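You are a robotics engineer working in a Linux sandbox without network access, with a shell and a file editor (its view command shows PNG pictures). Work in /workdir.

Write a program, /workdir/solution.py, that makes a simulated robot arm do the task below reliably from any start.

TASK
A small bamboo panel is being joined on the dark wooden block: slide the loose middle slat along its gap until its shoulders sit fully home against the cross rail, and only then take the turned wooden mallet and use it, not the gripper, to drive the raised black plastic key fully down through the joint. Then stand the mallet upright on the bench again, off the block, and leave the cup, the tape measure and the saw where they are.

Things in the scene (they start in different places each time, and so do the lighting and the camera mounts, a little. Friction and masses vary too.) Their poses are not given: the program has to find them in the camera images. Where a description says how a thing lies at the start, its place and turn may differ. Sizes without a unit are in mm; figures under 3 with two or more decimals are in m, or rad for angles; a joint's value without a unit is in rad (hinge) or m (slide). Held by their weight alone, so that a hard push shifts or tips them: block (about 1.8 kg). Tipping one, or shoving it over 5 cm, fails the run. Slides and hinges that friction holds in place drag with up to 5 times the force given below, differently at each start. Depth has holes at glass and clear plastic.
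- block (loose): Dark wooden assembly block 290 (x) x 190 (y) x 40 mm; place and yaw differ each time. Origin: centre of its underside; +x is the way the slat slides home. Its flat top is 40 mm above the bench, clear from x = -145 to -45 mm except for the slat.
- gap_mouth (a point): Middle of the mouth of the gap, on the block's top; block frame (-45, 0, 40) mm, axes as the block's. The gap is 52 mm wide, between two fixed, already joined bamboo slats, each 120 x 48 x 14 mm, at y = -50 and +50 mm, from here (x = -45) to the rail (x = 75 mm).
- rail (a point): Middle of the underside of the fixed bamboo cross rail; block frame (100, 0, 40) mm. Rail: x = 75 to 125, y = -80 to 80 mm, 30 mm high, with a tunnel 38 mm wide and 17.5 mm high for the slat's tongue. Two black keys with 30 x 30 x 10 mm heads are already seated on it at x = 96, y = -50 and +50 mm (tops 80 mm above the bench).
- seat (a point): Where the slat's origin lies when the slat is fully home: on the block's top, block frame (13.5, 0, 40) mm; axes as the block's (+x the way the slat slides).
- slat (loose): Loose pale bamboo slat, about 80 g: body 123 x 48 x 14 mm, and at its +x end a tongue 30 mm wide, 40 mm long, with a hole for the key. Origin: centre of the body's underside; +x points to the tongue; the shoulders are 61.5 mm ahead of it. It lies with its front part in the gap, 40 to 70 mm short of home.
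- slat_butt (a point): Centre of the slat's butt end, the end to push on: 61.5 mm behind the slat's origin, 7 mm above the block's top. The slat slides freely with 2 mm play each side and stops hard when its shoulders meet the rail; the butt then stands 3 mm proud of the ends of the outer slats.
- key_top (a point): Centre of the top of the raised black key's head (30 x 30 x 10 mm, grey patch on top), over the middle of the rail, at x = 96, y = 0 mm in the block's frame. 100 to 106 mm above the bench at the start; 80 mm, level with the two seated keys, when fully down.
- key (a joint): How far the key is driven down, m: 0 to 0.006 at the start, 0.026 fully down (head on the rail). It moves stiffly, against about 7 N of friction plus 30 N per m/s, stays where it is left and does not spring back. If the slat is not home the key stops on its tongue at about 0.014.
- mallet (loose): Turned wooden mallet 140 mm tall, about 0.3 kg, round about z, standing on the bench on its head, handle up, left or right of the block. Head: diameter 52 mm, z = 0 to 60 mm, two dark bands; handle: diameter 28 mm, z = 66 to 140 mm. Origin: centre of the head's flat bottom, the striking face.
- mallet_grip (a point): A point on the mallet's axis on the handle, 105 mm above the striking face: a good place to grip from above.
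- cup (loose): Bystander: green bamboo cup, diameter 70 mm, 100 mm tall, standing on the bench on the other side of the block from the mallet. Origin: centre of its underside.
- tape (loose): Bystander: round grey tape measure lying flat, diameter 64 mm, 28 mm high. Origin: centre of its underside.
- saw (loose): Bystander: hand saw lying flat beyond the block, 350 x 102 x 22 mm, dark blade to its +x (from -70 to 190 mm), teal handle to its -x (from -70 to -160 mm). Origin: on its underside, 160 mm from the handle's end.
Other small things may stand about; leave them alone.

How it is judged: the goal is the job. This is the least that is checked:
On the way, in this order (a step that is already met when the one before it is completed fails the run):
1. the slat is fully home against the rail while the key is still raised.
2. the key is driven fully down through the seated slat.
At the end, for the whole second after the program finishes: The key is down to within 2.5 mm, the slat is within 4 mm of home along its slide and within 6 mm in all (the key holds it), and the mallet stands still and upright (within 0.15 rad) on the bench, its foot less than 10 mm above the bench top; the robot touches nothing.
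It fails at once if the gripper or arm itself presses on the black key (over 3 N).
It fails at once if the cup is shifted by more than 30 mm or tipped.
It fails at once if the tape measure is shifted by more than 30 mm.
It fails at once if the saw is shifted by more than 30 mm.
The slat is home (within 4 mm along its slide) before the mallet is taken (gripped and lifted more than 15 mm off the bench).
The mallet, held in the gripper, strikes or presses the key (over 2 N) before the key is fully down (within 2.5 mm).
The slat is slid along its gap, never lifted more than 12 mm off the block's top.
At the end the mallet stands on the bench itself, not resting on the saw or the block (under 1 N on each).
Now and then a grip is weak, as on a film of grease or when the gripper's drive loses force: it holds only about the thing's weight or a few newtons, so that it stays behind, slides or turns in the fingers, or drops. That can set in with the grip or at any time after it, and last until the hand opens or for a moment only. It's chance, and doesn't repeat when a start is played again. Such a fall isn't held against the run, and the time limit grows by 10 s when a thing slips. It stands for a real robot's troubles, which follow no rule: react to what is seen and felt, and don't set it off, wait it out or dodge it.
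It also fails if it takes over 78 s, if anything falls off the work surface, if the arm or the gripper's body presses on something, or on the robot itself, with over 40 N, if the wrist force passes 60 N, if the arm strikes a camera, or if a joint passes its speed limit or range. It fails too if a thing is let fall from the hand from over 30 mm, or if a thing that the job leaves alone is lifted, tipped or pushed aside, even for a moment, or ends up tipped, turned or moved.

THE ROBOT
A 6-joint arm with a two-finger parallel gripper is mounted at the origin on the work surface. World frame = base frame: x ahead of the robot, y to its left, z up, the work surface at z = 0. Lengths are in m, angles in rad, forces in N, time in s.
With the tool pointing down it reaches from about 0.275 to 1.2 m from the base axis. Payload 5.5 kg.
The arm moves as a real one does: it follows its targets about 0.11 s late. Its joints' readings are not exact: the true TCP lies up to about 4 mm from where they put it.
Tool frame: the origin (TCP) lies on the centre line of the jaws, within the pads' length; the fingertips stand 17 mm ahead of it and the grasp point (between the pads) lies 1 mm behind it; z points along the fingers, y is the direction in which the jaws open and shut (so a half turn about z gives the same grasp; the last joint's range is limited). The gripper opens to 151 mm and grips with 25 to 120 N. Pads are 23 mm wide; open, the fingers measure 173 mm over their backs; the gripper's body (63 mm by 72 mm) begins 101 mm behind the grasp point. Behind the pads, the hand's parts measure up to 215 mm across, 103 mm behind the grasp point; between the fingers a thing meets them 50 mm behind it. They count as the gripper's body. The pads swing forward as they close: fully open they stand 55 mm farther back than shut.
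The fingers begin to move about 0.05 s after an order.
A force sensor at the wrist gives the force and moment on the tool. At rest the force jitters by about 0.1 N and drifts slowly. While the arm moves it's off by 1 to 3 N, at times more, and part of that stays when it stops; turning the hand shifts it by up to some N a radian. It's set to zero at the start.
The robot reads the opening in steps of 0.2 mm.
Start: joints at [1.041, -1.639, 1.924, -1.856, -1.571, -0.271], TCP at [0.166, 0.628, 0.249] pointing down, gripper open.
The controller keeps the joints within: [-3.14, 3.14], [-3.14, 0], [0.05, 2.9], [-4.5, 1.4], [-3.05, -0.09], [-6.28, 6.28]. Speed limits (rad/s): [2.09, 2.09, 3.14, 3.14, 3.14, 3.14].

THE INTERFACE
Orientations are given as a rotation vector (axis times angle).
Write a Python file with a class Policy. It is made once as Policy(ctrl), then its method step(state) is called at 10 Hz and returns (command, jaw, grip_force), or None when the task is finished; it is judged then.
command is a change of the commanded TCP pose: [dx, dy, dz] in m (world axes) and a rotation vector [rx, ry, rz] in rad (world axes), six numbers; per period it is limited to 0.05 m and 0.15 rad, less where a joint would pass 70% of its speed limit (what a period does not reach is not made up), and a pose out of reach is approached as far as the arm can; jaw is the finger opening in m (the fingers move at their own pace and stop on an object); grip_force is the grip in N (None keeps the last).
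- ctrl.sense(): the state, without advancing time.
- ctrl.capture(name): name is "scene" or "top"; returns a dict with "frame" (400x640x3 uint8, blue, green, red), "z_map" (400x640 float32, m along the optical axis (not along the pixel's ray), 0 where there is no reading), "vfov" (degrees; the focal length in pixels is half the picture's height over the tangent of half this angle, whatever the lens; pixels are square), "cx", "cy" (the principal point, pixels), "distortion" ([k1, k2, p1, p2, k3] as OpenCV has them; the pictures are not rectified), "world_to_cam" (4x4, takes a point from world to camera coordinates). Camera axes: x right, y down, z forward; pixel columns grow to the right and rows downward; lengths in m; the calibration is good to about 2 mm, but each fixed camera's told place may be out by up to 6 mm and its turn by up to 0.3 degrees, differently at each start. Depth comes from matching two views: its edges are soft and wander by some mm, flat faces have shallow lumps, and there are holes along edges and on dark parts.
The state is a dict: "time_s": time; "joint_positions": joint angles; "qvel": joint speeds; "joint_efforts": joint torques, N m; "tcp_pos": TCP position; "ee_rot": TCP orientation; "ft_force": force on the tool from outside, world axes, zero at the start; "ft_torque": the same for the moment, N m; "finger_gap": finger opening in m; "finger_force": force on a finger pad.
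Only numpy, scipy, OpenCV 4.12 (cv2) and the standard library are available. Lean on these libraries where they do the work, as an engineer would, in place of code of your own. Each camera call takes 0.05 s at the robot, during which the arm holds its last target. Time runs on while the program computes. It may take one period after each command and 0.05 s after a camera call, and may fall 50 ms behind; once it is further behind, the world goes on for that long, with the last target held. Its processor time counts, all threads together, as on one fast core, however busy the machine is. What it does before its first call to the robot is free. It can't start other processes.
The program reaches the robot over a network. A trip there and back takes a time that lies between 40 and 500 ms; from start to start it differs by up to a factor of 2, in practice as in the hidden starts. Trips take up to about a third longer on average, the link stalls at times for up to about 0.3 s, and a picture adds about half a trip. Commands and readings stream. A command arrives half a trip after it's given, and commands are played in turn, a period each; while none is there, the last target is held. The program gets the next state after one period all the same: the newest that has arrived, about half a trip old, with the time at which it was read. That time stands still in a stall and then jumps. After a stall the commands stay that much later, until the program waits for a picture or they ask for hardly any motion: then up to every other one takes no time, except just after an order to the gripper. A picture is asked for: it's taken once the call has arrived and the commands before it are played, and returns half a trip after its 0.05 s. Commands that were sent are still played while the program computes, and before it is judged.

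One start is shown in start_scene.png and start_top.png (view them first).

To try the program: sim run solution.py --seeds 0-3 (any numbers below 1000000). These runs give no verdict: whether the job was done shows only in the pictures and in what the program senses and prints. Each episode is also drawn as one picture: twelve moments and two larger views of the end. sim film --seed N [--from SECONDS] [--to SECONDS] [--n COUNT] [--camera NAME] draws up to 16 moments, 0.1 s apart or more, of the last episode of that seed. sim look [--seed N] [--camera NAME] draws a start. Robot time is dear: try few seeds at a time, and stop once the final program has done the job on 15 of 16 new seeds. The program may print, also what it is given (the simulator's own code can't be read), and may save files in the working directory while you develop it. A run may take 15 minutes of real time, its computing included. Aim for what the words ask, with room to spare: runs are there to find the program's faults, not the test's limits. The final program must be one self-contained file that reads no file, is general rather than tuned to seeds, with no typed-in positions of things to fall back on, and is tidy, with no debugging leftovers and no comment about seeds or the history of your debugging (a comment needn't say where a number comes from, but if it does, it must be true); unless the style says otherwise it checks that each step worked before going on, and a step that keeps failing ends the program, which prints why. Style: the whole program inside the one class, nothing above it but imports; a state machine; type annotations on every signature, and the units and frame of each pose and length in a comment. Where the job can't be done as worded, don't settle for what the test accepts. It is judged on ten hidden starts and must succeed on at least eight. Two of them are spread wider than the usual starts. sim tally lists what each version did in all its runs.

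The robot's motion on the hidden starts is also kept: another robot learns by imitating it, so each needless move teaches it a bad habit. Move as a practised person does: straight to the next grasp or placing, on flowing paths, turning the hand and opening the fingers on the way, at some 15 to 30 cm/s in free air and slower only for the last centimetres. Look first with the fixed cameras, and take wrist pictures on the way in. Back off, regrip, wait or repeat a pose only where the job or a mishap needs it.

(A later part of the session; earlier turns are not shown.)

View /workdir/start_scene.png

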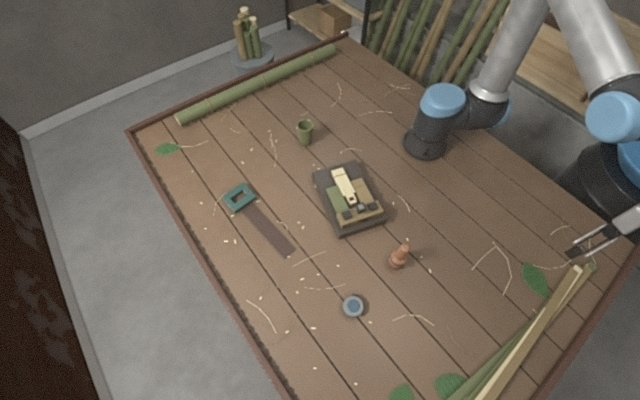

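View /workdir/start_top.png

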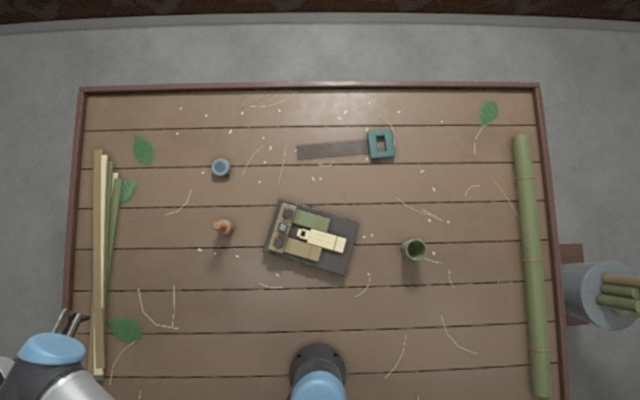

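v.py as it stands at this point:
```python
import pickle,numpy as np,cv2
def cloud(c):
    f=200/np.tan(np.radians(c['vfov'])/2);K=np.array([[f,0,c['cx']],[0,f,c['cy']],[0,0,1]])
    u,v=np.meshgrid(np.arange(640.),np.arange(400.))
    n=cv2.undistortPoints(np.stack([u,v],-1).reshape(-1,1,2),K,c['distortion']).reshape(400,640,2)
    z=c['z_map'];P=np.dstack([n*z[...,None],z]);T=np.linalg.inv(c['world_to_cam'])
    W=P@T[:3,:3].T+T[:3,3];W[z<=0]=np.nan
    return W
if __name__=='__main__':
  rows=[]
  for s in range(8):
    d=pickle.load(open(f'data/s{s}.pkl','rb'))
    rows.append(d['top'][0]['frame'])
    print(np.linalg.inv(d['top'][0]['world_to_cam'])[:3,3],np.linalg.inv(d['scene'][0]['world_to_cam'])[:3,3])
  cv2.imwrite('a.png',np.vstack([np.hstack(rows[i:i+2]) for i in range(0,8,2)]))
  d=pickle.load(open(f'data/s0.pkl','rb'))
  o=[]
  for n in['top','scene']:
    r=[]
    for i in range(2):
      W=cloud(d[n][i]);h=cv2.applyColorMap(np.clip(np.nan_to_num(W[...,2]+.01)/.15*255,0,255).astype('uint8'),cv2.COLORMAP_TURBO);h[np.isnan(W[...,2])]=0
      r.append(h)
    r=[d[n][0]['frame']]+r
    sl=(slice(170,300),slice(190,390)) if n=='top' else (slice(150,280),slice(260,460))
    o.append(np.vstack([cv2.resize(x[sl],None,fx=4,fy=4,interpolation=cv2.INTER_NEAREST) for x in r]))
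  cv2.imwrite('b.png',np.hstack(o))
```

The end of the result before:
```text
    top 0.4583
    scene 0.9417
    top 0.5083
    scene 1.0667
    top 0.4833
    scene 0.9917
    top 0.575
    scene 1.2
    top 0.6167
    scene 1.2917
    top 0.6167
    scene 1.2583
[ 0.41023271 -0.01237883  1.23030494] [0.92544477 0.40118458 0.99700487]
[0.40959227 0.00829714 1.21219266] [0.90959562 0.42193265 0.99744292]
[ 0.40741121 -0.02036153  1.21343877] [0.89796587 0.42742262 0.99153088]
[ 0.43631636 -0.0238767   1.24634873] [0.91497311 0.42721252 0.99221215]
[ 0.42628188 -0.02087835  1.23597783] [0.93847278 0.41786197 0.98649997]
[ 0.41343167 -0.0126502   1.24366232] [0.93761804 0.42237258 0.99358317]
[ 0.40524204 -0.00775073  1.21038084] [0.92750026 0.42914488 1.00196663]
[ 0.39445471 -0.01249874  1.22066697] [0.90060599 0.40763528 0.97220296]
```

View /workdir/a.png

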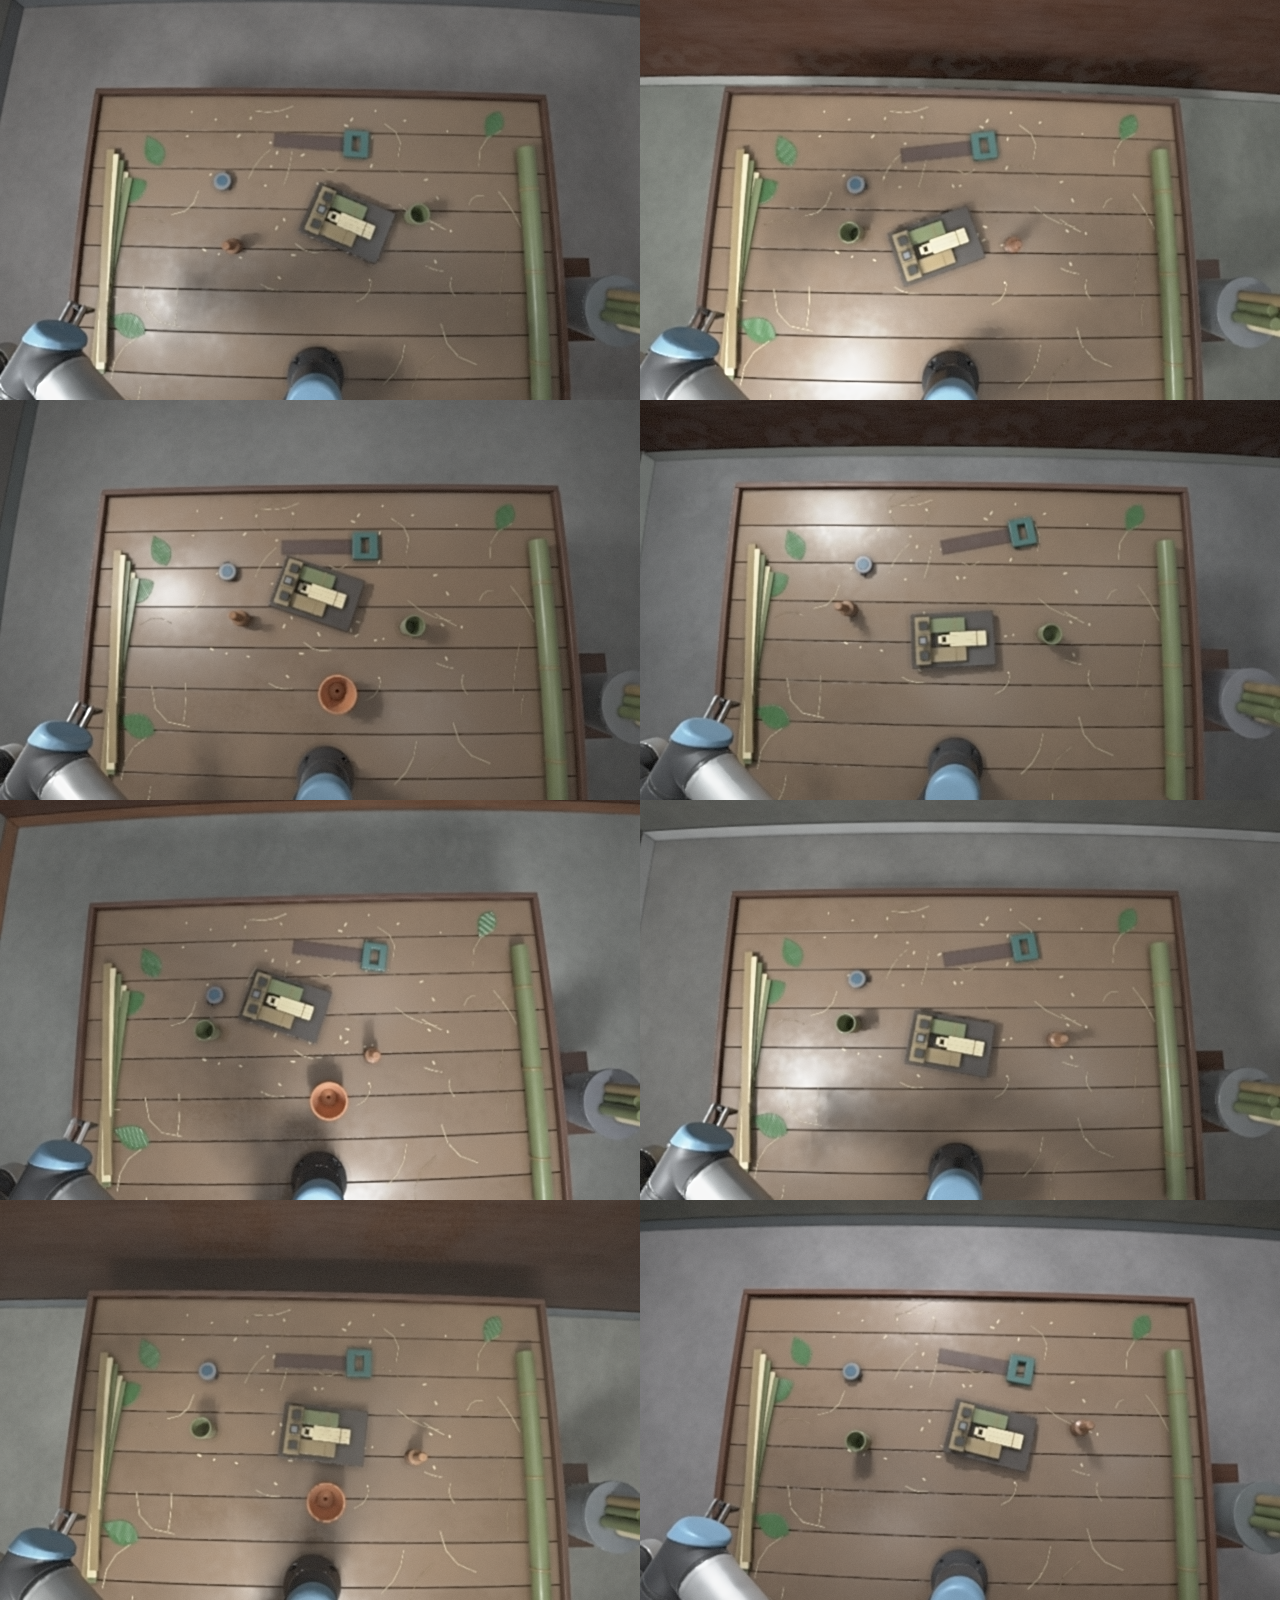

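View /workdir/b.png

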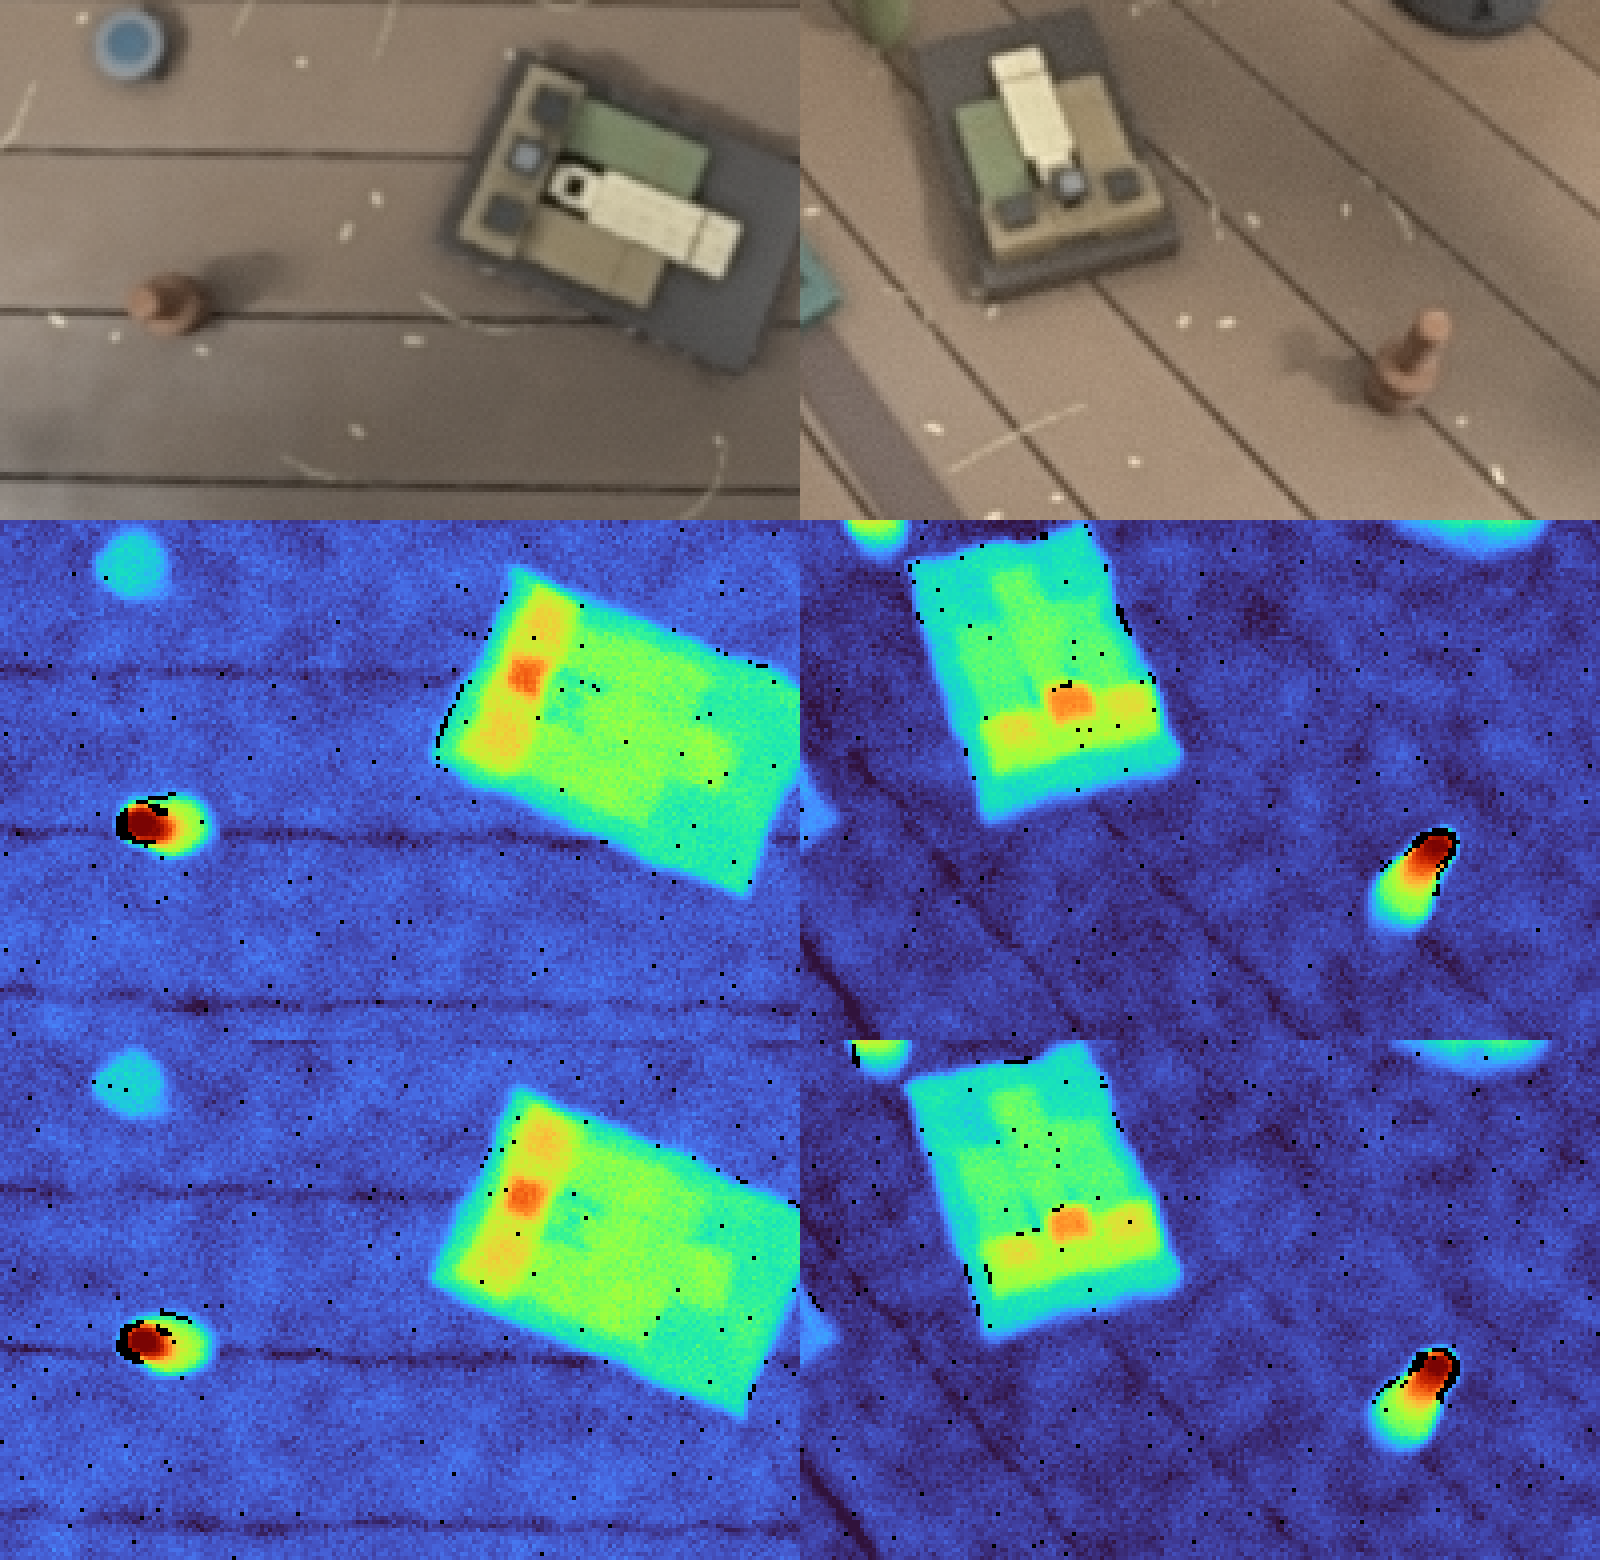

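```bash
cd /workdir; cat > p.py <<'E'
import pickle,numpy as np,cv2,time
from v import cloud
from scipy.optimize import least_squares
from scipy.special import expit
from scipy.spatial.transform import Rotation as R
np.set_printoptions(precision=4,suppress=True,linewidth=160)
def level(c,mode):
    W=cloud(c);eye=np.linalg.inv(c['world_to_cam'])[:3,3]
    P=W[::3,::3].reshape(-1,3);P=P[np.isfinite(P[:,2])]
    P=P[(abs(P[:,2])<.03)&(P[:,0]>.15)&(P[:,0]<.95)&(abs(P[:,1])<.55)]
    A=np.c_[P[:,:2],np.ones(len(P))];k=np.ones(len(P),bool)
    for t in(.012,.006,.005):
        p=np.linalg.lstsq(A[k],P[k,2],rcond=None)[0];k=abs(A@p-P[:,2])<t
    n=np.array([-p[0],-p[1],1]);n/=np.linalg.norm(n)
    Rm=R.from_rotvec(np.cross(n,[0,0,1])).as_matrix()
    h=n@(eye-[0,0,p[2]])
    V=(W-eye)@Rm.T
    if mode=='scale': W2=eye+V*eye[2]/h
    else: W2=eye+V+[0,0,h-eye[2]]
    return W2,eye,(p[0],p[1],eye[2]-h,np.std((A@p-P[:,2])[k]))
def box(x,y,x0,x1,y0,y1,s): return expit((x-x0)/s)*expit((x1-x)/s)*expit((y-y0)/s)*expit((y1-y)/s)
def model(x,y,short=.055,s=.002):
    return .04*box(x,y,-.145,.145,-.095,.095,s)+.014*box(x,abs(y),-.045,.075,.026,.074,s)+.03*box(x,y,.075,.125,-.08,.08,s)+.01*box(x,abs(y),.081,.111,.035,.065,s)+.033*box(x,y,.081,.111,-.015,.015,s)+.014*box(x,y,-.048-short,.075-short,-.024,.024,s)
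def loc(P,q):
    c,s=np.cos(q[2]),np.sin(q[2]);d=P[...,:2]-q[:2];return d[...,0]*c+d[...,1]*s,-d[...,0]*s+d[...,1]*c
if __name__=='__main__':
 ims=[]
 for s in range(8):
  d=pickle.load(open(f'data/s{s}.pkl','rb'));print('seed',s)
  q0=None
  for n in['top','scene']:
   for i in range(2):
    W,eye,info=level(d[n][i],'scale')
    if i==0 and s<4: ims.append(cv2.applyColorMap(np.clip(np.nan_to_num(W[...,2]+.008)/.016*255,0,255).astype('uint8'),cv2.COLORMAP_TURBO))
    P=W.reshape(-1,3);P=P[np.isfinite(P[:,2])]
    if q0 is None:
        m=((W[...,2]>.025)&(W[...,0]>.3)&(W[...,0]<.9)&(abs(W[...,1])<.5)).astype('uint8')
        k,l,st,_=cv2.connectedComponentsWithStats(m);b=1+np.argmax(st[1:,4]);B=W[l==b]
        c=B[:,:2].mean(0);e=B[B[:,2]>.065,:2].mean(0)-c;q0=np.r_[c,np.arctan2(e[1],e[0])]
        M=P[(P[:,2]>.125)&(P[:,2]<.15)&(P[:,0]>.4)&(P[:,0]<.9)&(abs(P[:,1])<.5)];m0=np.median(M[:,:2],0)
    x,y=loc(P,q0);B=P[(abs(x)<.17)&(abs(y)<.12)]
    r=least_squares(lambda q:model(*loc(B,q),q[3])-B[:,2],np.r_[q0,.055],loss='soft_l1',f_scale=.003,x_scale=[1,1,10,1])
    M=P[(np.linalg.norm(P[:,:2]-m0,axis=1)<.04)&(P[:,2]>.012)]
    def sdf(q):
        rr=np.linalg.norm(M[:,:2]-q,axis=1);o=[]
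        for R_,a,b in((.026,0,.06),(.014,.06,.14)):
            u=rr-R_;v=abs(M[:,2]-(a+b)/2)-(b-a)/2
            o.append(np.minimum(np.maximum(u,v),0)+np.hypot(np.maximum(u,0),np.maximum(v,0)))
        return np.minimum(*o)
    mm=least_squares(sdf,m0,loss='soft_l1',f_scale=.002)
    T=M[M[:,2]>.128]
    print(' ',n[:3],np.array(info),'block',r.x,'mal',mm.x,T.mean(0),len(T))
 cv2.imwrite('a.png',np.vstack([np.hstack(ims[i:i+2]) for i in range(0,8,2)]))
E
python3 p.py
```

View /workdir/a.png

```text
seed 0
  top [-0.0022 -0.0006  0.0047  0.0024] block [ 0.5224 -0.1007  1.1774  0.0413] mal [0.4324 0.2894] [0.4319 0.2891 0.1366] 45
  top [-0.002  -0.0008  0.0047  0.0024] block [ 0.5217 -0.0999  1.1804  0.0408] mal [0.433  0.2909] [0.4343 0.2896 0.1362] 40
  sce [-0.0024  0.0032 -0.0016  0.0023] block [ 0.5186 -0.1081  1.1899  0.0411] mal [0.4266 0.2861] [0.4303 0.287  0.1368] 32
  sce [-0.002   0.0035 -0.0013  0.0022] block [ 0.5175 -0.1083  1.1909  0.0405] mal [0.4254 0.2859] [0.4289 0.2872 0.1362] 36
seed 1
  top [ 0.0003  0.0048 -0.0036  0.0024] block [0.4411 0.058  1.9296 0.0598] mal [ 0.4478 -0.2044] [ 0.4478 -0.2022  0.1367] 35
  top [-0.0003  0.0047 -0.0034  0.0024] block [0.4418 0.0582 1.9282 0.0606] mal [ 0.449  -0.2014] [ 0.449  -0.1991  0.136 ] 32
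  sce [ 0.0014  0.0015 -0.0047  0.0023] block [0.4484 0.0556 1.9325 0.05  ] mal [ 0.4542 -0.2044] [ 0.4593 -0.2008  0.1335] 20
  sce [ 0.0013  0.0015 -0.0048  0.0023] block [0.4485 0.0556 1.9349 0.0507] mal [ 0.4546 -0.2038] [ 0.4598 -0.2006  0.1333] 17
seed 2
  top [0.0003 0.0014 0.0033 0.0024] block [0.6156 0.0332 1.2511 0.051 ] mal [0.5243 0.2954] [0.5248 0.2896 0.134 ] 24
  top [0.001  0.0011 0.0033 0.0024] block [0.6147 0.0331 1.2415 0.0504] mal [0.5244 0.2965] [0.5239 0.2888 0.1339] 22
  sce [-0.0017  0.0036 -0.0015  0.0022] block [0.6075 0.0299 1.2398 0.048 ] mal [0.5196 0.292 ] [0.5255 0.2951 0.1357] 27
  sce [-0.0018  0.0034 -0.0016  0.0023] block [0.6076 0.0299 1.2414 0.0464] mal [0.5196 0.2928] [0.5252 0.2951 0.1361] 27
seed 3
  top [-0.0015 -0.0042 -0.0022  0.0025] block [0.4376 0.0201 1.6267 0.0728] mal [0.54   0.3896] [0.5419 0.3851 0.1341] 30
  top [-0.0016 -0.0041 -0.0022  0.0025] block [0.4385 0.0195 1.6328 0.069 ] mal [0.5396 0.389 ] [0.5404 0.3854 0.1349] 31
  sce [ 0.0008 -0.0021 -0.003   0.0023] block [0.4368 0.0171 1.6423 0.0556] mal [0.5359 0.3874] [0.5413 0.3889 0.1359] 44
  sce [ 0.0009 -0.002  -0.0029  0.0022] block [0.4363 0.017  1.6341 0.0567] mal [0.5359 0.3888] [0.5402 0.3906 0.1355] 50
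seed 4
  top [-0.0009  0.0012  0.0001  0.0025] block [0.6009 0.1079 1.2204 0.0531] mal [ 0.4141 -0.1911] [ 0.4128 -0.1889  0.1337] 34
  top [-0.0005  0.0014  0.0003  0.0025] block [0.5997 0.107  1.2307 0.051 ] mal [ 0.4144 -0.1925] [ 0.4159 -0.1906  0.1357] 26
  sce [-0.0041 -0.0017  0.0021  0.0022] block [0.5992 0.1077 1.2404 0.0475] mal [ 0.4177 -0.1969] [ 0.4204 -0.1911  0.1349] 22
  sce [-0.0039 -0.0015  0.0023  0.0023] block [0.5987 0.1069 1.2418 0.0481] mal [ 0.4178 -0.1964] [ 0.4178 -0.1936  0.1339] 20
seed 5
  top [-0.     -0.0004  0.0001  0.0024] block [0.4382 0.0212 1.3968 0.0683] mal [ 0.4479 -0.3538] [ 0.4466 -0.351   0.135 ] 30
  top [-0.0001 -0.0002  0.      0.0025] block [0.4375 0.0221 1.3877 0.0666] mal [ 0.4477 -0.3529] [ 0.4468 -0.3512  0.1356] 30
  sce [-0.0019 -0.003   0.0053  0.0022] block [0.4408 0.0165 1.4104 0.0558] mal [ 0.4531 -0.3557] [ 0.4563 -0.3538  0.1324] 13
  sce [-0.0018 -0.0031  0.0054  0.0022] block [0.4399 0.0168 1.4144 0.0588] mal [ 0.4518 -0.3549] [ 0.4569 -0.3535  0.133 ] 11
seed 6
  top [ 0.0025 -0.0031 -0.0019  0.0024] block [ 0.4915 -0.0264  1.4759  0.0376] mal [ 0.4175 -0.3375] [ 0.4187 -0.3334  0.1355] 27
  top [ 0.0026 -0.0028 -0.002   0.0024] block [ 0.4909 -0.0269  1.4761  0.0371] mal [ 0.418  -0.3395] [ 0.4166 -0.3345  0.1354] 26
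  sce [0.0011 0.0006 0.0022 0.0023] block [ 0.4946 -0.0334  1.4782  0.0283] mal [ 0.4225 -0.3428] [ 0.4277 -0.335   0.1334] 15
  sce [0.001  0.0003 0.0021 0.0023] block [ 0.4951 -0.0323  1.4828  0.0283] mal [ 0.4221 -0.3441] [ 0.4311 -0.3359  0.1328] 12
seed 7
  top [ 0.0033 -0.0008 -0.0062  0.0025] block [ 0.4792 -0.0933  1.3523  0.0507] mal [ 0.5076 -0.4043] [ 0.5069 -0.4012  0.1348] 36
  top [ 0.0037 -0.001  -0.0064  0.0024] block [ 0.4788 -0.0935  1.3584  0.0506] mal [ 0.5075 -0.4036] [ 0.5071 -0.4011  0.1338] 29
  sce [-0.0036  0.001   0.0023  0.0022] block [ 0.4814 -0.0947  1.3399  0.054 ] mal [ 0.5098 -0.4017] [ 0.511  -0.3968  0.1325] 17
  sce [-0.0035  0.0011  0.0023  0.0022] block [ 0.4816 -0.0936  1.3454  0.0568] mal [ 0.5101 -0.4012] [ 0.5118 -0.3948  0.1338] 14
```

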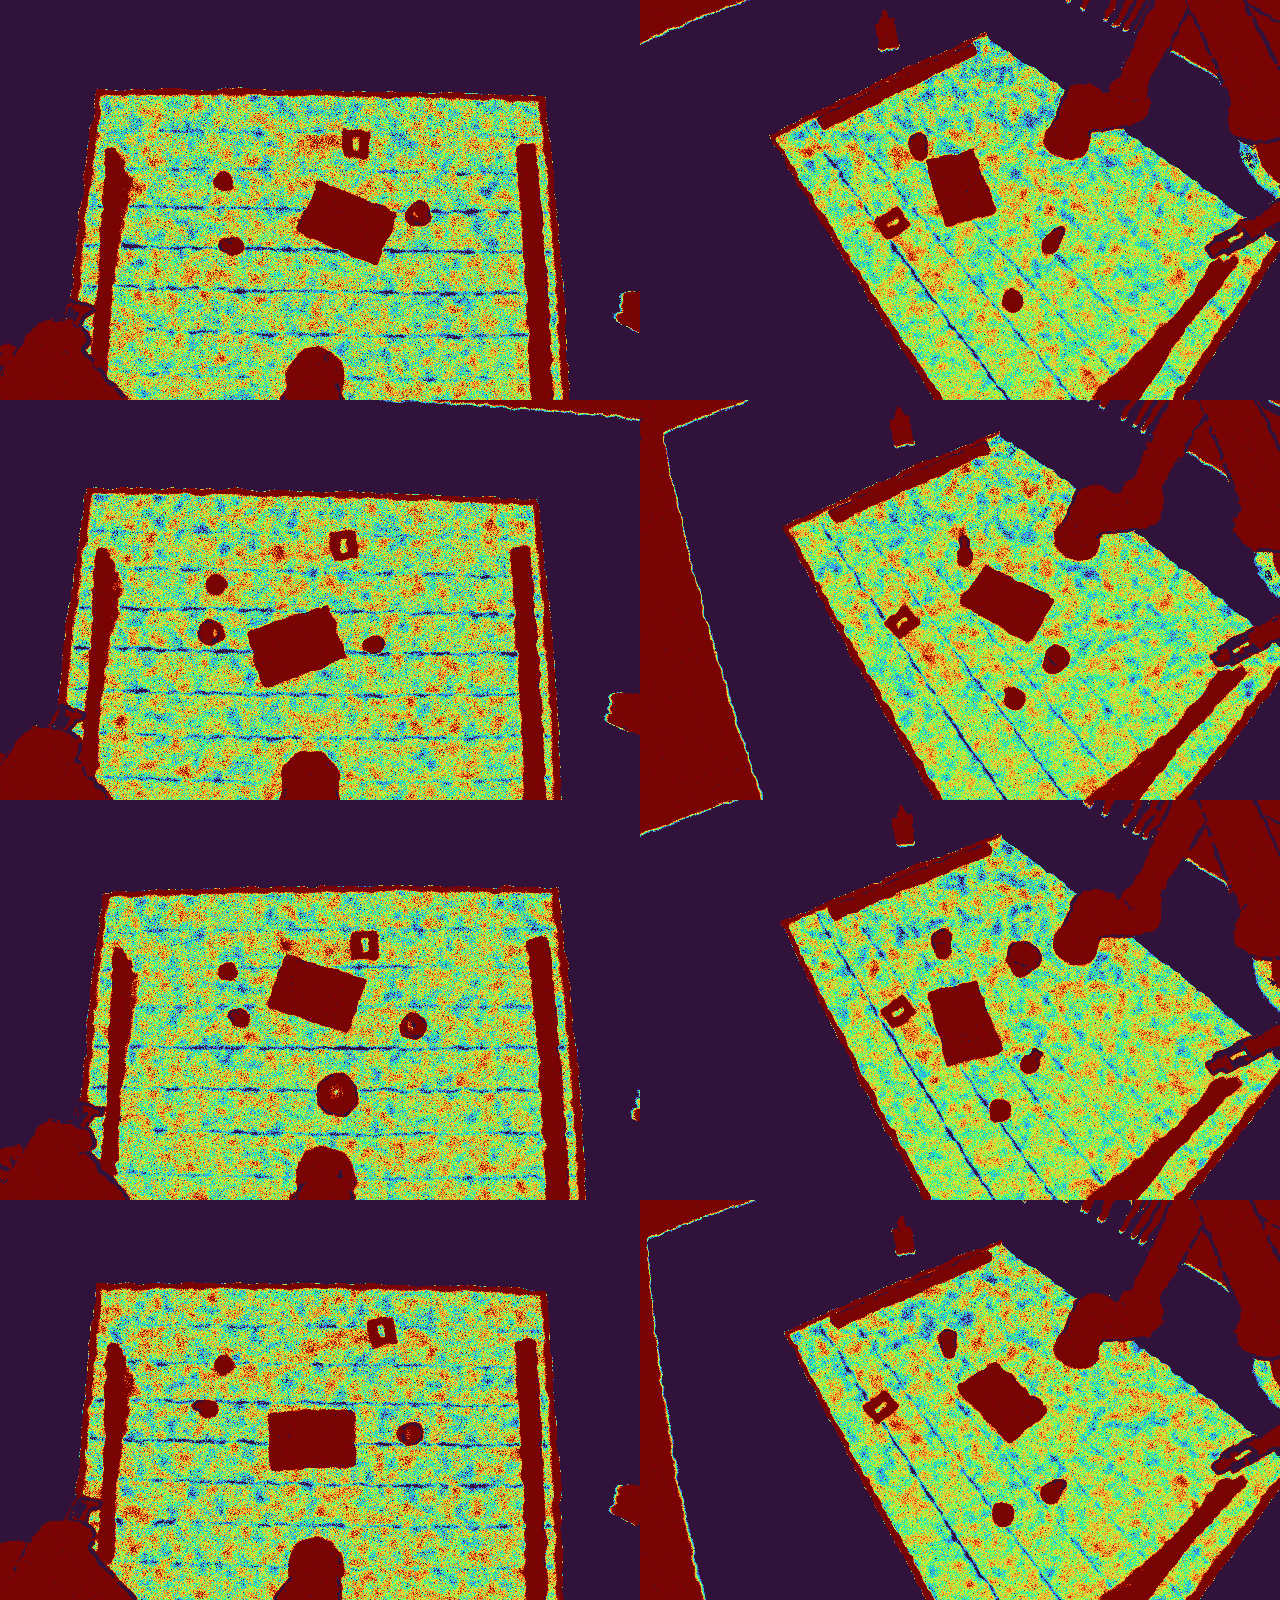

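```bash
cd /workdir; cat > head.txt <<'E'
from typing import Any, Callable, Generator, Optional, Sequence

import cv2
import numpy as np
from scipy import ndimage
from scipy.optimize import least_squares
from scipy.spatial.transform import Rotation
from scipy.special import expit


class Policy:
E
cat > vision.txt <<'E'
    # ------------------------------------------------------------------ vision

    def _view(self, name: str) -> dict[str, Any]:
        """Take a picture; its "points" (world, m) are levelled on the bench."""
        shot = self.ctrl.capture(name)
        depth = shot["z_map"]
        if name not in self.cameras:
            self.cameras[name] = self._calibrate(shot)
        camera = self.cameras[name]
        seen = depth > 0
        points = (camera["rays"][seen] * depth[seen, None]) @ camera["axes"].T + camera["eye"]
        near = (points[:, 2] > -0.02) & (points[:, 0] > 0) & (np.hypot(*points[:, :2].T) < self.REACH)
        grey = cv2.cvtColor(shot["frame"], cv2.COLOR_BGR2GRAY).astype(np.float32)
        return {**camera, "points": points[near], "grey": grey}

    def _calibrate(self, shot: dict[str, Any]) -> dict[str, Any]:
        """Pixel rays (camera frame) and the camera pose (world, m) that puts the bench at z = 0."""
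        depth = shot["z_map"]
        rows, cols = depth.shape
        focal = rows / 2 / np.tan(np.radians(shot["vfov"]) / 2)  # pixels
        lens = np.array([[focal, 0, shot["cx"]], [0, focal, shot["cy"]], [0, 0, 1]])
        distortion = np.asarray(shot["distortion"], float)
        pixels = np.dstack(np.meshgrid(np.arange(cols), np.arange(rows))).astype(np.float32)
        flat = cv2.undistortPoints(pixels.reshape(-1, 1, 2), lens, distortion)
        rays = np.dstack([flat.reshape(rows, cols, 2), np.ones_like(depth)])
        pose = np.linalg.inv(shot["world_to_cam"])
        axes, eye = pose[:3, :3], pose[:3, 3].copy()
        points = (rays * depth[..., None])[::3, ::3].reshape(-1, 3) @ axes.T + eye
        bench = points[(np.abs(points[:, 2]) < 0.03) & (np.hypot(*points[:, :2].T) < self.REACH)]
        design = np.c_[bench[:, :2], np.ones(len(bench))]
        keep = np.ones(len(bench), bool)
        for band in (0.012, 0.006, 0.005, 0.005):  # m off the plane
            plane = np.linalg.lstsq(design[keep], bench[keep, 2], rcond=None)[0]
            keep = np.abs(design @ plane - bench[:, 2]) < band
        normal = self._unit(np.array([-plane[0], -plane[1], 1.0]))
        eye[2] = normal @ (eye - plane[2] * self.UP)
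        axes = Rotation.from_rotvec(np.cross(normal, self.UP)).as_matrix() @ axes
        return {"lens": lens, "distortion": distortion, "rays": rays, "axes": axes, "eye": eye}

    def _cells(self, points: np.ndarray) -> tuple[np.ndarray, np.ndarray]:
        """Height-map indices of points (world, m)."""
        size = round(self.REACH / self.CELL)
        row = np.clip((points[..., 0] / self.CELL).astype(int), 0, size - 1)
        col = np.clip(((points[..., 1] + self.REACH) / self.CELL).astype(int), 0, 2 * size - 1)
        return row, col

    def _cell_centre(self, row: float, col: float) -> np.ndarray:
        """Centre (world x, y; m) of a height-map cell."""
        return (np.array([row, col]) + 0.5) * self.CELL - [0, self.REACH]

    def _height_map(self, points: np.ndarray) -> np.ndarray:
        """Greatest height (m above the bench) per cell, of the points (world, m) below the arm."""
        size = round(self.REACH / self.CELL)
        heights = np.zeros((size, 2 * size), np.float32)
        points = points[(points[:, 2] > 0.01) & (points[:, 2] < self.CEILING)]
        np.maximum.at(heights, self._cells(points), points[:, 2].astype(np.float32))
        return heights

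    @staticmethod
    def _to_world(block: np.ndarray, local: Any) -> np.ndarray:
        """Block frame to world (m), for a block at (x m, y m, yaw rad)."""
        return Rotation.from_euler("z", block[2]).apply(local) + [block[0], block[1], 0]

    @staticmethod
    def _to_block(block: np.ndarray, points: np.ndarray) -> np.ndarray:
        """World to block frame (m), for a block at (x m, y m, yaw rad)."""
        return (points - [block[0], block[1], 0]) @ Rotation.from_euler("z", block[2]).as_matrix()

    def _relief(self, local: np.ndarray) -> np.ndarray:
        """Soft-edged height (m above the bench) of the assembly under points (block frame, m)."""
        x, y = local[..., 0], np.abs(local[..., 1])
        return sum(
            rise * expit(np.minimum(np.minimum(x - x0, x1 - x), np.minimum(y - y0, y1 - y)) / 0.002)
            for x0, x1, y0, y1, rise in self.RELIEF
        )

    def _search_block(self, heights: np.ndarray) -> np.ndarray:
        """Rough block pose (world x m, y m, yaw rad): the best match of its relief at any yaw."""
        coarse = cv2.resize(heights, None, fx=0.5, fy=0.5, interpolation=cv2.INTER_AREA)
        half = 17  # coarse cells from the template's centre to its edge
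        span = np.arange(-half, half + 1) * 2 * self.CELL
        grid = np.dstack([*np.meshgrid(span, span, indexing="ij"), np.zeros((len(span), len(span)))])
        matches = []
        for yaw in np.radians(np.arange(-180, 180, 10)):
            template = self._relief(self._to_block(np.array([0, 0, yaw]), grid)).astype(np.float32)
            mask = cv2.dilate((template > 0.02).astype(np.float32), np.ones((3, 3)))
            cost, _, (col, row), _ = cv2.minMaxLoc(cv2.matchTemplate(coarse, template, cv2.TM_SQDIFF, mask=mask))
            centre = self._cell_centre(2 * (row + half) + 0.5, 2 * (col + half) + 0.5)
            matches.append((cost / mask.sum(), *centre, yaw))
        return np.array(min(matches)[1:])

    def _fit_relief(self, view: dict[str, Any], block: np.ndarray) -> np.ndarray:
        """Block pose (world x m, y m, yaw rad) refined on a view's depth."""
        local = self._to_block(block, view["points"])
        points = view["points"][np.all(np.abs(local) < [0.17, 0.12, 0.12], axis=1)][::2]
        return least_squares(
            lambda pose: self._relief(self._to_block(pose, points)) - points[:, 2],
            block, loss="soft_l1", f_scale=0.003, x_scale=[1, 1, 10], ftol=1e-4,
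        ).x

    def _edge_offsets(
        self, view: dict[str, Any], block: np.ndarray, spots: np.ndarray, normals: np.ndarray, reach: float
    ) -> tuple[np.ndarray, np.ndarray]:
        """Find the sharpest darkening within `reach` (m) along each normal from each row of spots.

        Spots (m) and normals are in the block frame. Returns the offsets (m) and the falls in grey level.
        """
        steps = np.arange(-reach, reach, 0.0005)  # m along the normal
        local = spots[:, :, None] + steps[:, None] * normals[:, None, None]
        seen = (self._to_world(block, local.reshape(-1, 3)) - view["eye"]) @ view["axes"]
        pixels = cv2.projectPoints(seen, np.zeros(3), np.zeros(3), view["lens"], view["distortion"])[0]
        grey = ndimage.map_coordinates(view["grey"], pixels[:, 0, ::-1].T, order=1, mode="nearest")
        profile = grey.reshape(local.shape[:3]).mean(axis=1)
        fall = -16 * ndimage.gaussian_filter1d(profile, 4, order=1, axis=1, mode="nearest")
        return steps[fall.argmax(axis=1)], fall.max(axis=1)

    def _fit_edges(self, view: dict[str, Any], block: np.ndarray) -> Optional[np.ndarray]:
        """Block pose (world x m, y m, yaw rad) refined on the picture's edges; None if they don't fit."""
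        spots, normals = [], []
        for start, end, normal in self.EDGES:
            for mirror in ([1, 1, 1], [1, -1, 1]):
                spots.extend(np.linspace(start, end, 6).reshape(2, 3, 3) * mirror)
                normals.extend([np.multiply(normal, mirror)] * 2)
        spots, normals = np.array(spots), np.array(normals, float)
        design = np.c_[normals[:, :2], np.cross(spots[:, 1], normals)[:, 2]]
        # An edge whose side face shows to the camera is blurred by that face.
        sight = self._unit(self._to_block(block, view["eye"]))
        crisp = normals @ sight < 0.25
        for reach in (0.010, 0.006):  # m
            offsets, _ = self._edge_offsets(view, block, spots[crisp], normals[crisp], reach)
            fit = least_squares(lambda move: design[crisp] @ move - offsets, np.zeros(3), loss="soft_l1", f_scale=0.0007)
            block = np.r_[self._to_world(block, [*fit.x[:2], 0])[:2], block[2] + fit.x[2]]
        return block if np.median(np.abs(fit.fun)) < 0.0015 else None

    def _slat_shortfall(self, view: dict[str, Any], block: np.ndarray, most: float) -> Optional[float]:
        """How far (m along block x, up to `most`) the slat's butt is from home; None if it isn't seen."""
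        middle = self.BUTT_HOME - most / 2
        spots = np.linspace([middle, -0.018, self.SLAT_TOP], [middle, 0.018, self.SLAT_TOP], 9)
        offset, fall = self._edge_offsets(view, block, spots[None], np.array([[-1.0, 0, 0]]), most / 2 + 0.008)
        return float(most / 2 + offset[0]) if fall[0] > 20 else None

    def _mallet_distance(self, points: np.ndarray, face: np.ndarray, axis: np.ndarray) -> np.ndarray:
        """Signed distance (m) of points from a mallet with this striking face and axis (world, m)."""
        along = (points - face) @ axis
        radial = np.linalg.norm(points - face - along[:, None] * axis, axis=1)
        parts = []
        for radius, low, high in self.MALLET_PARTS:
            out = np.array([radial - radius, np.maximum(low - along, along - high)])
            parts.append(np.minimum(out.max(axis=0), 0) + np.hypot(*np.maximum(out, 0)))
        return np.min(parts, axis=0)

    def _find_standing_mallet(self, points: np.ndarray) -> Optional[np.ndarray]:
        """Striking face (world, m) of the mallet standing on the bench, from points (world, m)."""
        points = points[(points[:, 2] > 0.012) & (points[:, 2] < self.CEILING)]
        tall = ndimage.binary_dilation(self._height_map(points[points[:, 2] < 0.15]) > 0.115)
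        labels, count = ndimage.label(tall)
        best, best_score = None, 0.6
        for cell in ndimage.center_of_mass(tall, labels, range(1, count + 1)):
            guess = self._cell_centre(*cell)
            near = points[np.linalg.norm(points[:, :2] - guess, axis=1) < 0.04]
            if min(np.sum(near[:, 2] < 0.07), np.sum(near[:, 2] > 0.09)) < 25:
                continue
            fit = least_squares(
                lambda xy: self._mallet_distance(near, np.r_[xy, 0], self.UP),
                guess, loss="soft_l1", f_scale=0.003, max_nfev=15,
            )
            fits = np.abs(fit.fun) < 0.007
            score = min(fits[near[:, 2] < 0.07].mean(), fits[near[:, 2] > 0.09].mean())
            if score > best_score:
                best, best_score = np.r_[fit.x, 0], score
            if DBG: print('   cand', fit.x, score, len(near))
        return best

    @staticmethod
    def _unit(vector: np.ndarray) -> np.ndarray:
        """The vector scaled to length 1."""
        return vector / max(np.linalg.norm(vector), 1e-9)
E
cat > consts.txt <<'E'
    UP = np.array([0.0, 0.0, 1.0])
    REACH = 1.1  # m from the base axis: extent of the height map
    CELL = 0.005  # m, side of a height-map cell
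    CEILING = 0.22  # m above the bench; what is higher is the arm

    # The assembly, in the block frame (m).
    BLOCK_TOP = 0.040
    SLAT_TOP = 0.054
    BUTT_HOME = -0.048  # x of the slat's butt when it is home
    KEY_X = 0.096
    KEY_UP = 0.106  # highest z of the key's top
    KEY_DOWN = 0.080  # z of the key's top when it is seated
    RELIEF = (  # stacked boxes, mirrored in y: x from, x to, |y| from, |y| to, rise
        (-0.145, 0.145, -1.0, 0.095, 0.040),  # block
        (-0.045, 0.075, 0.026, 0.074, 0.014),  # outer slats
        (-0.100, 0.050, -1.0, 0.026, 0.014),  # loose slat, roughly
        (0.075, 0.125, -1.0, 0.080, 0.030),  # rail
        (0.081, 0.111, 0.035, 0.065, 0.010),  # seated keys
        (0.081, 0.111, -1.0, 0.015, 0.033),  # raised key
    )
    EDGES = (  # pale-to-dark edges, mirrored in y: from, to, direction of the dark side
        ((-0.045, 0.036, 0.054), (-0.045, 0.067, 0.054), (-1, 0, 0)),  # outer slat, end
        ((-0.037, 0.074, 0.054), (0.000, 0.074, 0.054), (0, 1, 0)),  # outer slat, side
        ((0.008, 0.074, 0.054), (0.050, 0.074, 0.054), (0, 1, 0)),
        ((0.125, 0.025, 0.070), (0.125, 0.072, 0.070), (1, 0, 0)),  # rail, side
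        ((0.083, 0.080, 0.070), (0.118, 0.080, 0.070), (0, 1, 0)),  # rail, end
    )

    # The mallet, in its own frame (m; z from the striking face along the handle).
    MALLET_PARTS = ((0.026, 0.0, 0.062), (0.014, 0.062, 0.140))  # radius, z from, z to

E
(cat head.txt consts.txt vision.txt; echo "DBG=True") > vis.py
cat > t.py <<'E'
import pickle,time,numpy as np,cv2
from vis import Policy
np.set_printoptions(precision=4,suppress=True,linewidth=160)
class C:
    def capture(s,n): return s.d[n][s.i]
for s in range(8):
  for i in range(2):
    c=C();c.d=pickle.load(open(f'data/s{s}.pkl','rb'));c.i=i
    p=Policy();p.ctrl=c;p.cameras={}
    t=time.process_time();V=[p._view(n) for n in('top','scene')];t1=time.process_time()
    P=np.vstack([v['points'] for v in V]);b=p._search_block(p._height_map(P));t2=time.process_time()
    print(s,b)
    for v in V:
        b1=p._fit_relief(v,b);b2=p._fit_edges(v,b1);print('  ',b1,b2,b2 is not None and p._slat_shortfall(v,b2,.09))
    t3=time.process_time()
    p._find_standing_mallet(P);print('   t',np.diff([t,t1,t2,t3,time.process_time()]))
E
OMP_NUM_THREADS=1 OPENBLAS_NUM_THREADS=1 python3 t.py
```

```text
0 [ 0.525  -0.105   1.2217]
   [ 0.5223 -0.1009  1.1757] [ 0.5203 -0.1001  1.1792] 0.04650000000000005
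   [ 0.5173 -0.1093  1.1897] [ 0.5164 -0.1082  1.1823] 0.04750000000000005
   cand [0.0642 0.016 ] 0.1971995332555426 1267
   cand [0.4273 0.2867] 0.9281609195402298 589
   t [0.0835 0.0628 0.0244 0.0178]
0 [ 0.515  -0.105   1.2217]
   [ 0.5216 -0.1     1.1815] [ 0.5201 -0.1002  1.1784] 0.04600000000000005
   [ 0.5164 -0.1092  1.1909] [ 0.5162 -0.1081  1.1794] 0.04750000000000005
   cand [0.0642 0.0163] 0.18815331010452963 1347
   cand [0.4261 0.2867] 0.8802395209580839 587
   t [0.0751 0.0619 0.0238 0.016 ]
1 [0.445  0.055  1.9199]
   [0.4413 0.0584 1.9305] [0.4403 0.0577 1.929 ] 0.06200000000000006
   [0.4461 0.0541 1.9332] [0.4455 0.0555 1.9432] 0.06250000000000006
   cand [0.064  0.0052] 0.2048331415420023 1326
   cand [ 0.4499 -0.2062] 0.939799331103679 506
   t [0.0651 0.0626 0.0216 0.0188]
1 [0.445  0.055  1.9199]
   [0.4416 0.0582 1.9272] [0.4406 0.0576 1.929 ] 0.06200000000000006
   [0.4461 0.0541 1.9351] [0.4452 0.0555 1.9432] 0.06250000000000006
   cand [0.0633 0.0086] 0.21717791411042944 1212
   cand [ 0.4507 -0.2046] 0.9205298013245033 504
   t [0.0645 0.0613 0.0219 0.0159]
2 [0.615  0.035  1.2217]
   [0.6154 0.0332 1.2499] [0.6129 0.0308 1.2407] 0.053500000000000054
   [0.6073 0.0288 1.24  ] [0.6077 0.031  1.2406] 0.053500000000000054
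   cand [0.065  0.0078] 0.1993006993006993 1252
   cand [0.5206 0.2933] 0.9367088607594937 509
   t [0.0598 0.063  0.0263 0.0177]
2 [0.615  0.035  1.2217]
   [0.6148 0.0325 1.2425] [0.6123 0.0308 1.2414] 0.053000000000000054
   [0.607  0.029  1.2399] [0.608  0.0313 1.2428] 0.054000000000000055
   cand [ 0.0169 -0.064 ] 0.22058823529411764 205
   cand [0.0658 0.007 ] 0.21271929824561403 1327
   cand [0.5204 0.2941] 0.9382716049382716 524
   t [0.0638 0.0629 0.026  0.0211]
3 [0.435  0.015  1.5708]
   [0.4378 0.0203 1.6238] [0.4379 0.0173 1.6375] 0.06900000000000006
   [0.4355 0.0159 1.6446] [0.4354 0.0163 1.6376] 0.06900000000000006
   cand [0.0637 0.0122] 0.2 1278
   cand [0.5366 0.3884] 0.9263803680981595 617
   t [0.0657 0.0634 0.0242 0.0155]
3 [0.435  0.015  1.5708]
   [0.4391 0.0195 1.6325] [0.4383 0.0172 1.6381] 0.06950000000000006
   [0.435  0.0157 1.6355] [0.4355 0.0164 1.6408] 0.06900000000000006
   cand [0.0651 0.0095] 0.16820276497695852 1253
   cand [0.5363 0.3891] 0.9086021505376344 638
   t [0.0638 0.063  0.0253 0.0159]
4 [0.595  0.105  1.2217]
   [0.6009 0.1075 1.2206] [0.5974 0.1048 1.2326] 0.05200000000000005
   [0.5996 0.1075 1.2398] [0.5993 0.1074 1.233 ] 0.053000000000000054
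   cand [0.0643 0.0115] 0.19617224880382775 1202
   cand [ 0.4162 -0.1938] 0.922077922077922 483
   t [0.0607 0.0645 0.0236 0.0162]
4 [0.595  0.105  1.2217]
   [0.5996 0.1068 1.2301] [0.5968 0.1047 1.2299] 0.05200000000000005
   [0.5994 0.1069 1.2431] [0.599  0.1072 1.232 ] 0.052500000000000054
   cand [0.0651 0.0038] 0.20051085568326948 1081
   cand [ 0.4166 -0.1941] 0.946969696969697 477
   t [0.0663 0.0645 0.0234 0.0183]
5 [0.445  0.015  1.3963]
   [0.438  0.0206 1.3981] [0.4365 0.0197 1.3942] 0.06900000000000006
   [0.4425 0.0173 1.4092] [0.4432 0.0207 1.4012] 0.07000000000000006
   cand [0.0717 0.0048] 0.18588235294117647 1243
   cand [ 0.4516 -0.353 ] 0.9098360655737705 478
   t [0.0621 0.0627 0.0242 0.0144]
5 [0.445  0.025  1.3963]
   [0.4372 0.0216 1.3898] [0.4366 0.0198 1.3955] 0.06900000000000006
   [0.4416 0.0176 1.414 ] [0.4433 0.0207 1.3993] 0.07000000000000006
   cand [0.0705 0.0039] 0.20372670807453416 1148
   cand [ 0.451  -0.3523] 0.8731343283582089 531
   t [0.0608 0.0622 0.0239 0.0153]
6 [ 0.495  -0.025   1.3963]
   [ 0.492  -0.0264  1.4762] [ 0.4908 -0.0264  1.4722] 0.041500000000000044
   [ 0.4949 -0.0333  1.4773] [ 0.4959 -0.0314  1.4818] 0.041500000000000044
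   cand [0.0639 0.0062] 0.18497109826589594 1347
   cand [ 0.4205 -0.3402] 0.9186046511627907 525
   t [0.0662 0.0628 0.0232 0.0189]
6 [ 0.495  -0.025   1.3963]
   [ 0.4915 -0.0266  1.4762] [ 0.4908 -0.0263  1.4733] 0.041500000000000044
   [ 0.4954 -0.0324  1.4821] [ 0.496  -0.0315  1.4787] 0.041500000000000044
   cand [0.0649 0.0015] 0.17529411764705882 1299
   cand [ 0.4199 -0.3415] 0.9104477611940298 521
   t [0.0618 0.0631 0.0215 0.0138]
7 [ 0.485  -0.095   1.3963]
   [ 0.4788 -0.0932  1.352 ] [ 0.4783 -0.094   1.3542] 0.06250000000000006
   [ 0.4814 -0.0938  1.3389] [ 0.4828 -0.0906  1.3507] 0.06150000000000006
   cand [0.0623 0.0133] 0.2009987515605493 1166
   cand [ 0.509  -0.4029] 0.7926829268292683 523
   t [0.0611 0.0628 0.0235 0.0151]
7 [ 0.485  -0.095   1.3963]
   [ 0.4784 -0.0939  1.3565] [ 0.4779 -0.0942  1.354 ] 0.06250000000000006
   [ 0.4817 -0.0929  1.344 ] [ 0.483  -0.0906  1.347 ] 0.06200000000000006
   cand [0.0642 0.0141] 0.19308035714285715 1355
   cand [ 0.5096 -0.4021] 0.7581699346405228 522
   t [0.0651 0.0639 0.0237 0.0196]
```

```bash
cd /workdir; cat > exp.txt <<'E'
    def __init__(self, ctrl):
        self.ctrl=ctrl; self.cameras={}; self.gen=self.run(); self.jaw=.15; self.force=40; self.tag=''; self.log=[]; self.shots={}
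    def step(self, st):
        self.st=st
        try: d=next(self.gen)
        except StopIteration:
            import pickle; pickle.dump((self.log,self.shots),open('/workdir/data/exp.pkl','wb')); return None
        self.pos=self.pos+d[:3]
        self.log.append((self.tag,st['time_s'],self.pos.copy(),st['tcp_pos'],st['ft_force'],st['ft_torque'],st['finger_gap'],st['finger_force']))
        return d,self.jaw,self.force
    def go(self,p,v,tag,dyaw=0,stop=None,smooth=True):
        self.tag=tag
        d=np.array(p)-self.pos;n=max(1,int(np.ceil(np.linalg.norm(d)/v/.1*(1.5 if smooth else 1))))
        s=np.linspace(0,1,n+1);s=np.diff(3*s*s-2*s**3 if smooth else s)
        for k in s:
            if stop and stop(): return
            yield np.r_[d*k,0,0,dyaw*k]
    def wait(self,n,tag):
        self.tag=tag
        for _ in range(n): yield np.zeros(6)
    def snap(self,k): self.shots[k]={n:self.ctrl.capture(n) for n in('top','scene')}
    def run(self):
        self.pos=self.st['tcp_pos'].copy(); self.snap('start')
        V=[self._view(n) for n in('top','scene')];P=np.vstack([v['points'] for v in V]);b=self._search_block(self._height_map(P))
        B=[self._fit_edges(v,self._fit_relief(v,b)) for v in V];b=np.mean(B,0);sh=self._slat_shortfall(V[0],B[0],.09);m=self._find_standing_mallet(P)
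        print(b,sh,m)
        W=lambda *l:self._to_world(b,l)
        R=Rotation.from_rotvec(self.st['ee_rot']).as_matrix();yaw=np.arctan2(R[1,0],R[0,0])
        self.jaw=0;x=-.048-sh-.0115-.015
        yield from self.go(W(x,0,.2),.28,'go',b[2]-yaw)
        yield from self.go(W(x,0,.066),.2,'down')
        yield from self.wait(4,'w');f0=self.st['ft_force'].copy()
        yield from self.go(W(x,0,.045),.005,'touch',stop=lambda:self.st['ft_force'][2]-f0[2]>4,smooth=False)
        yield from self.wait(4,'w')
        z=self.pos[2]+.008
        yield from self.go(W(x,0,z),.05,'up')
        yield from self.go(W(-.068,0,z),.06,'push');f0=self.st['ft_force'].copy();u=W(1,0,0)-W(0,0,0)
        yield from self.go(W(-.045,0,z),.008,'seat',stop=lambda:(f0-self.st['ft_force'])@u>4,smooth=False)
        yield from self.wait(5,'w');self.snap('seat');print('seat',self._to_block(b,self.pos))
        yield from self.go(W(-.07,0,z),.05,'back')
        yield from self.go(W(-.07,0,.2),.25,'up');self.jaw=.07
        yield from self.go(m+[0,0,.2],.28,'over')
        yield from self.go(m+[0,0,.103],.2,'down');yield from self.wait(2,'w');self.snap('open');self.jaw=0;self.force=100
        yield from self.wait(12,'close');self.snap('grip')
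        yield from self.go(m+[0,0,.24],.2,'lift')
        yield from self.go(W(.096,0,.24),.28,'carry')
        yield from self.go(W(.096,0,.215),.1,'down');yield from self.wait(4,'w');self.snap('above');f0=self.st['ft_force'].copy()
        yield from self.go(W(.096,0,.188),.02,'press',smooth=False,stop=lambda:self.st['ft_force'][2]>42)
        yield from self.go(W(.096,0,.175),.003,'creep',smooth=False,stop=lambda:self.st['ft_force'][2]>38)
        yield from self.wait(4,'w');self.snap('pressed')
        yield from self.go(W(.096,0,.22),.2,'up')
        yield from self.go(m+[0,0,.22],.28,'carry')
        yield from self.go(m+[0,0,.11],.2,'down');yield from self.wait(3,'w');f0=self.st['ft_force'].copy()
        yield from self.go(m+[0,0,.09],.008,'set',smooth=False,stop=lambda:self.st['ft_force'][2]-f0[2]>3)
        yield from self.wait(4,'w');self.snap('set');self.jaw=.07
        yield from self.wait(8,'open')
        yield from self.go(m+[0,0,.19],.2,'up')
DBG=False
E
cat head.txt consts.txt vision.txt exp.txt > exp.py; sim run exp.py --seeds 0; cat > lg.py <<'E'
import pickle,numpy as np
np.set_printoptions(precision=1,suppress=True,linewidth=200,floatmode='fixed')
L,_=pickle.load(open('data/exp.pkl','rb'))
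for t,ts,c,p,f,m,g,ff in L: print(t,'%.2f'%ts,c*1e3,(p-c)*1e3,f,m*10,'%.1f %.0f'%(g*1e3,ff))
E
python3 lg.py
```

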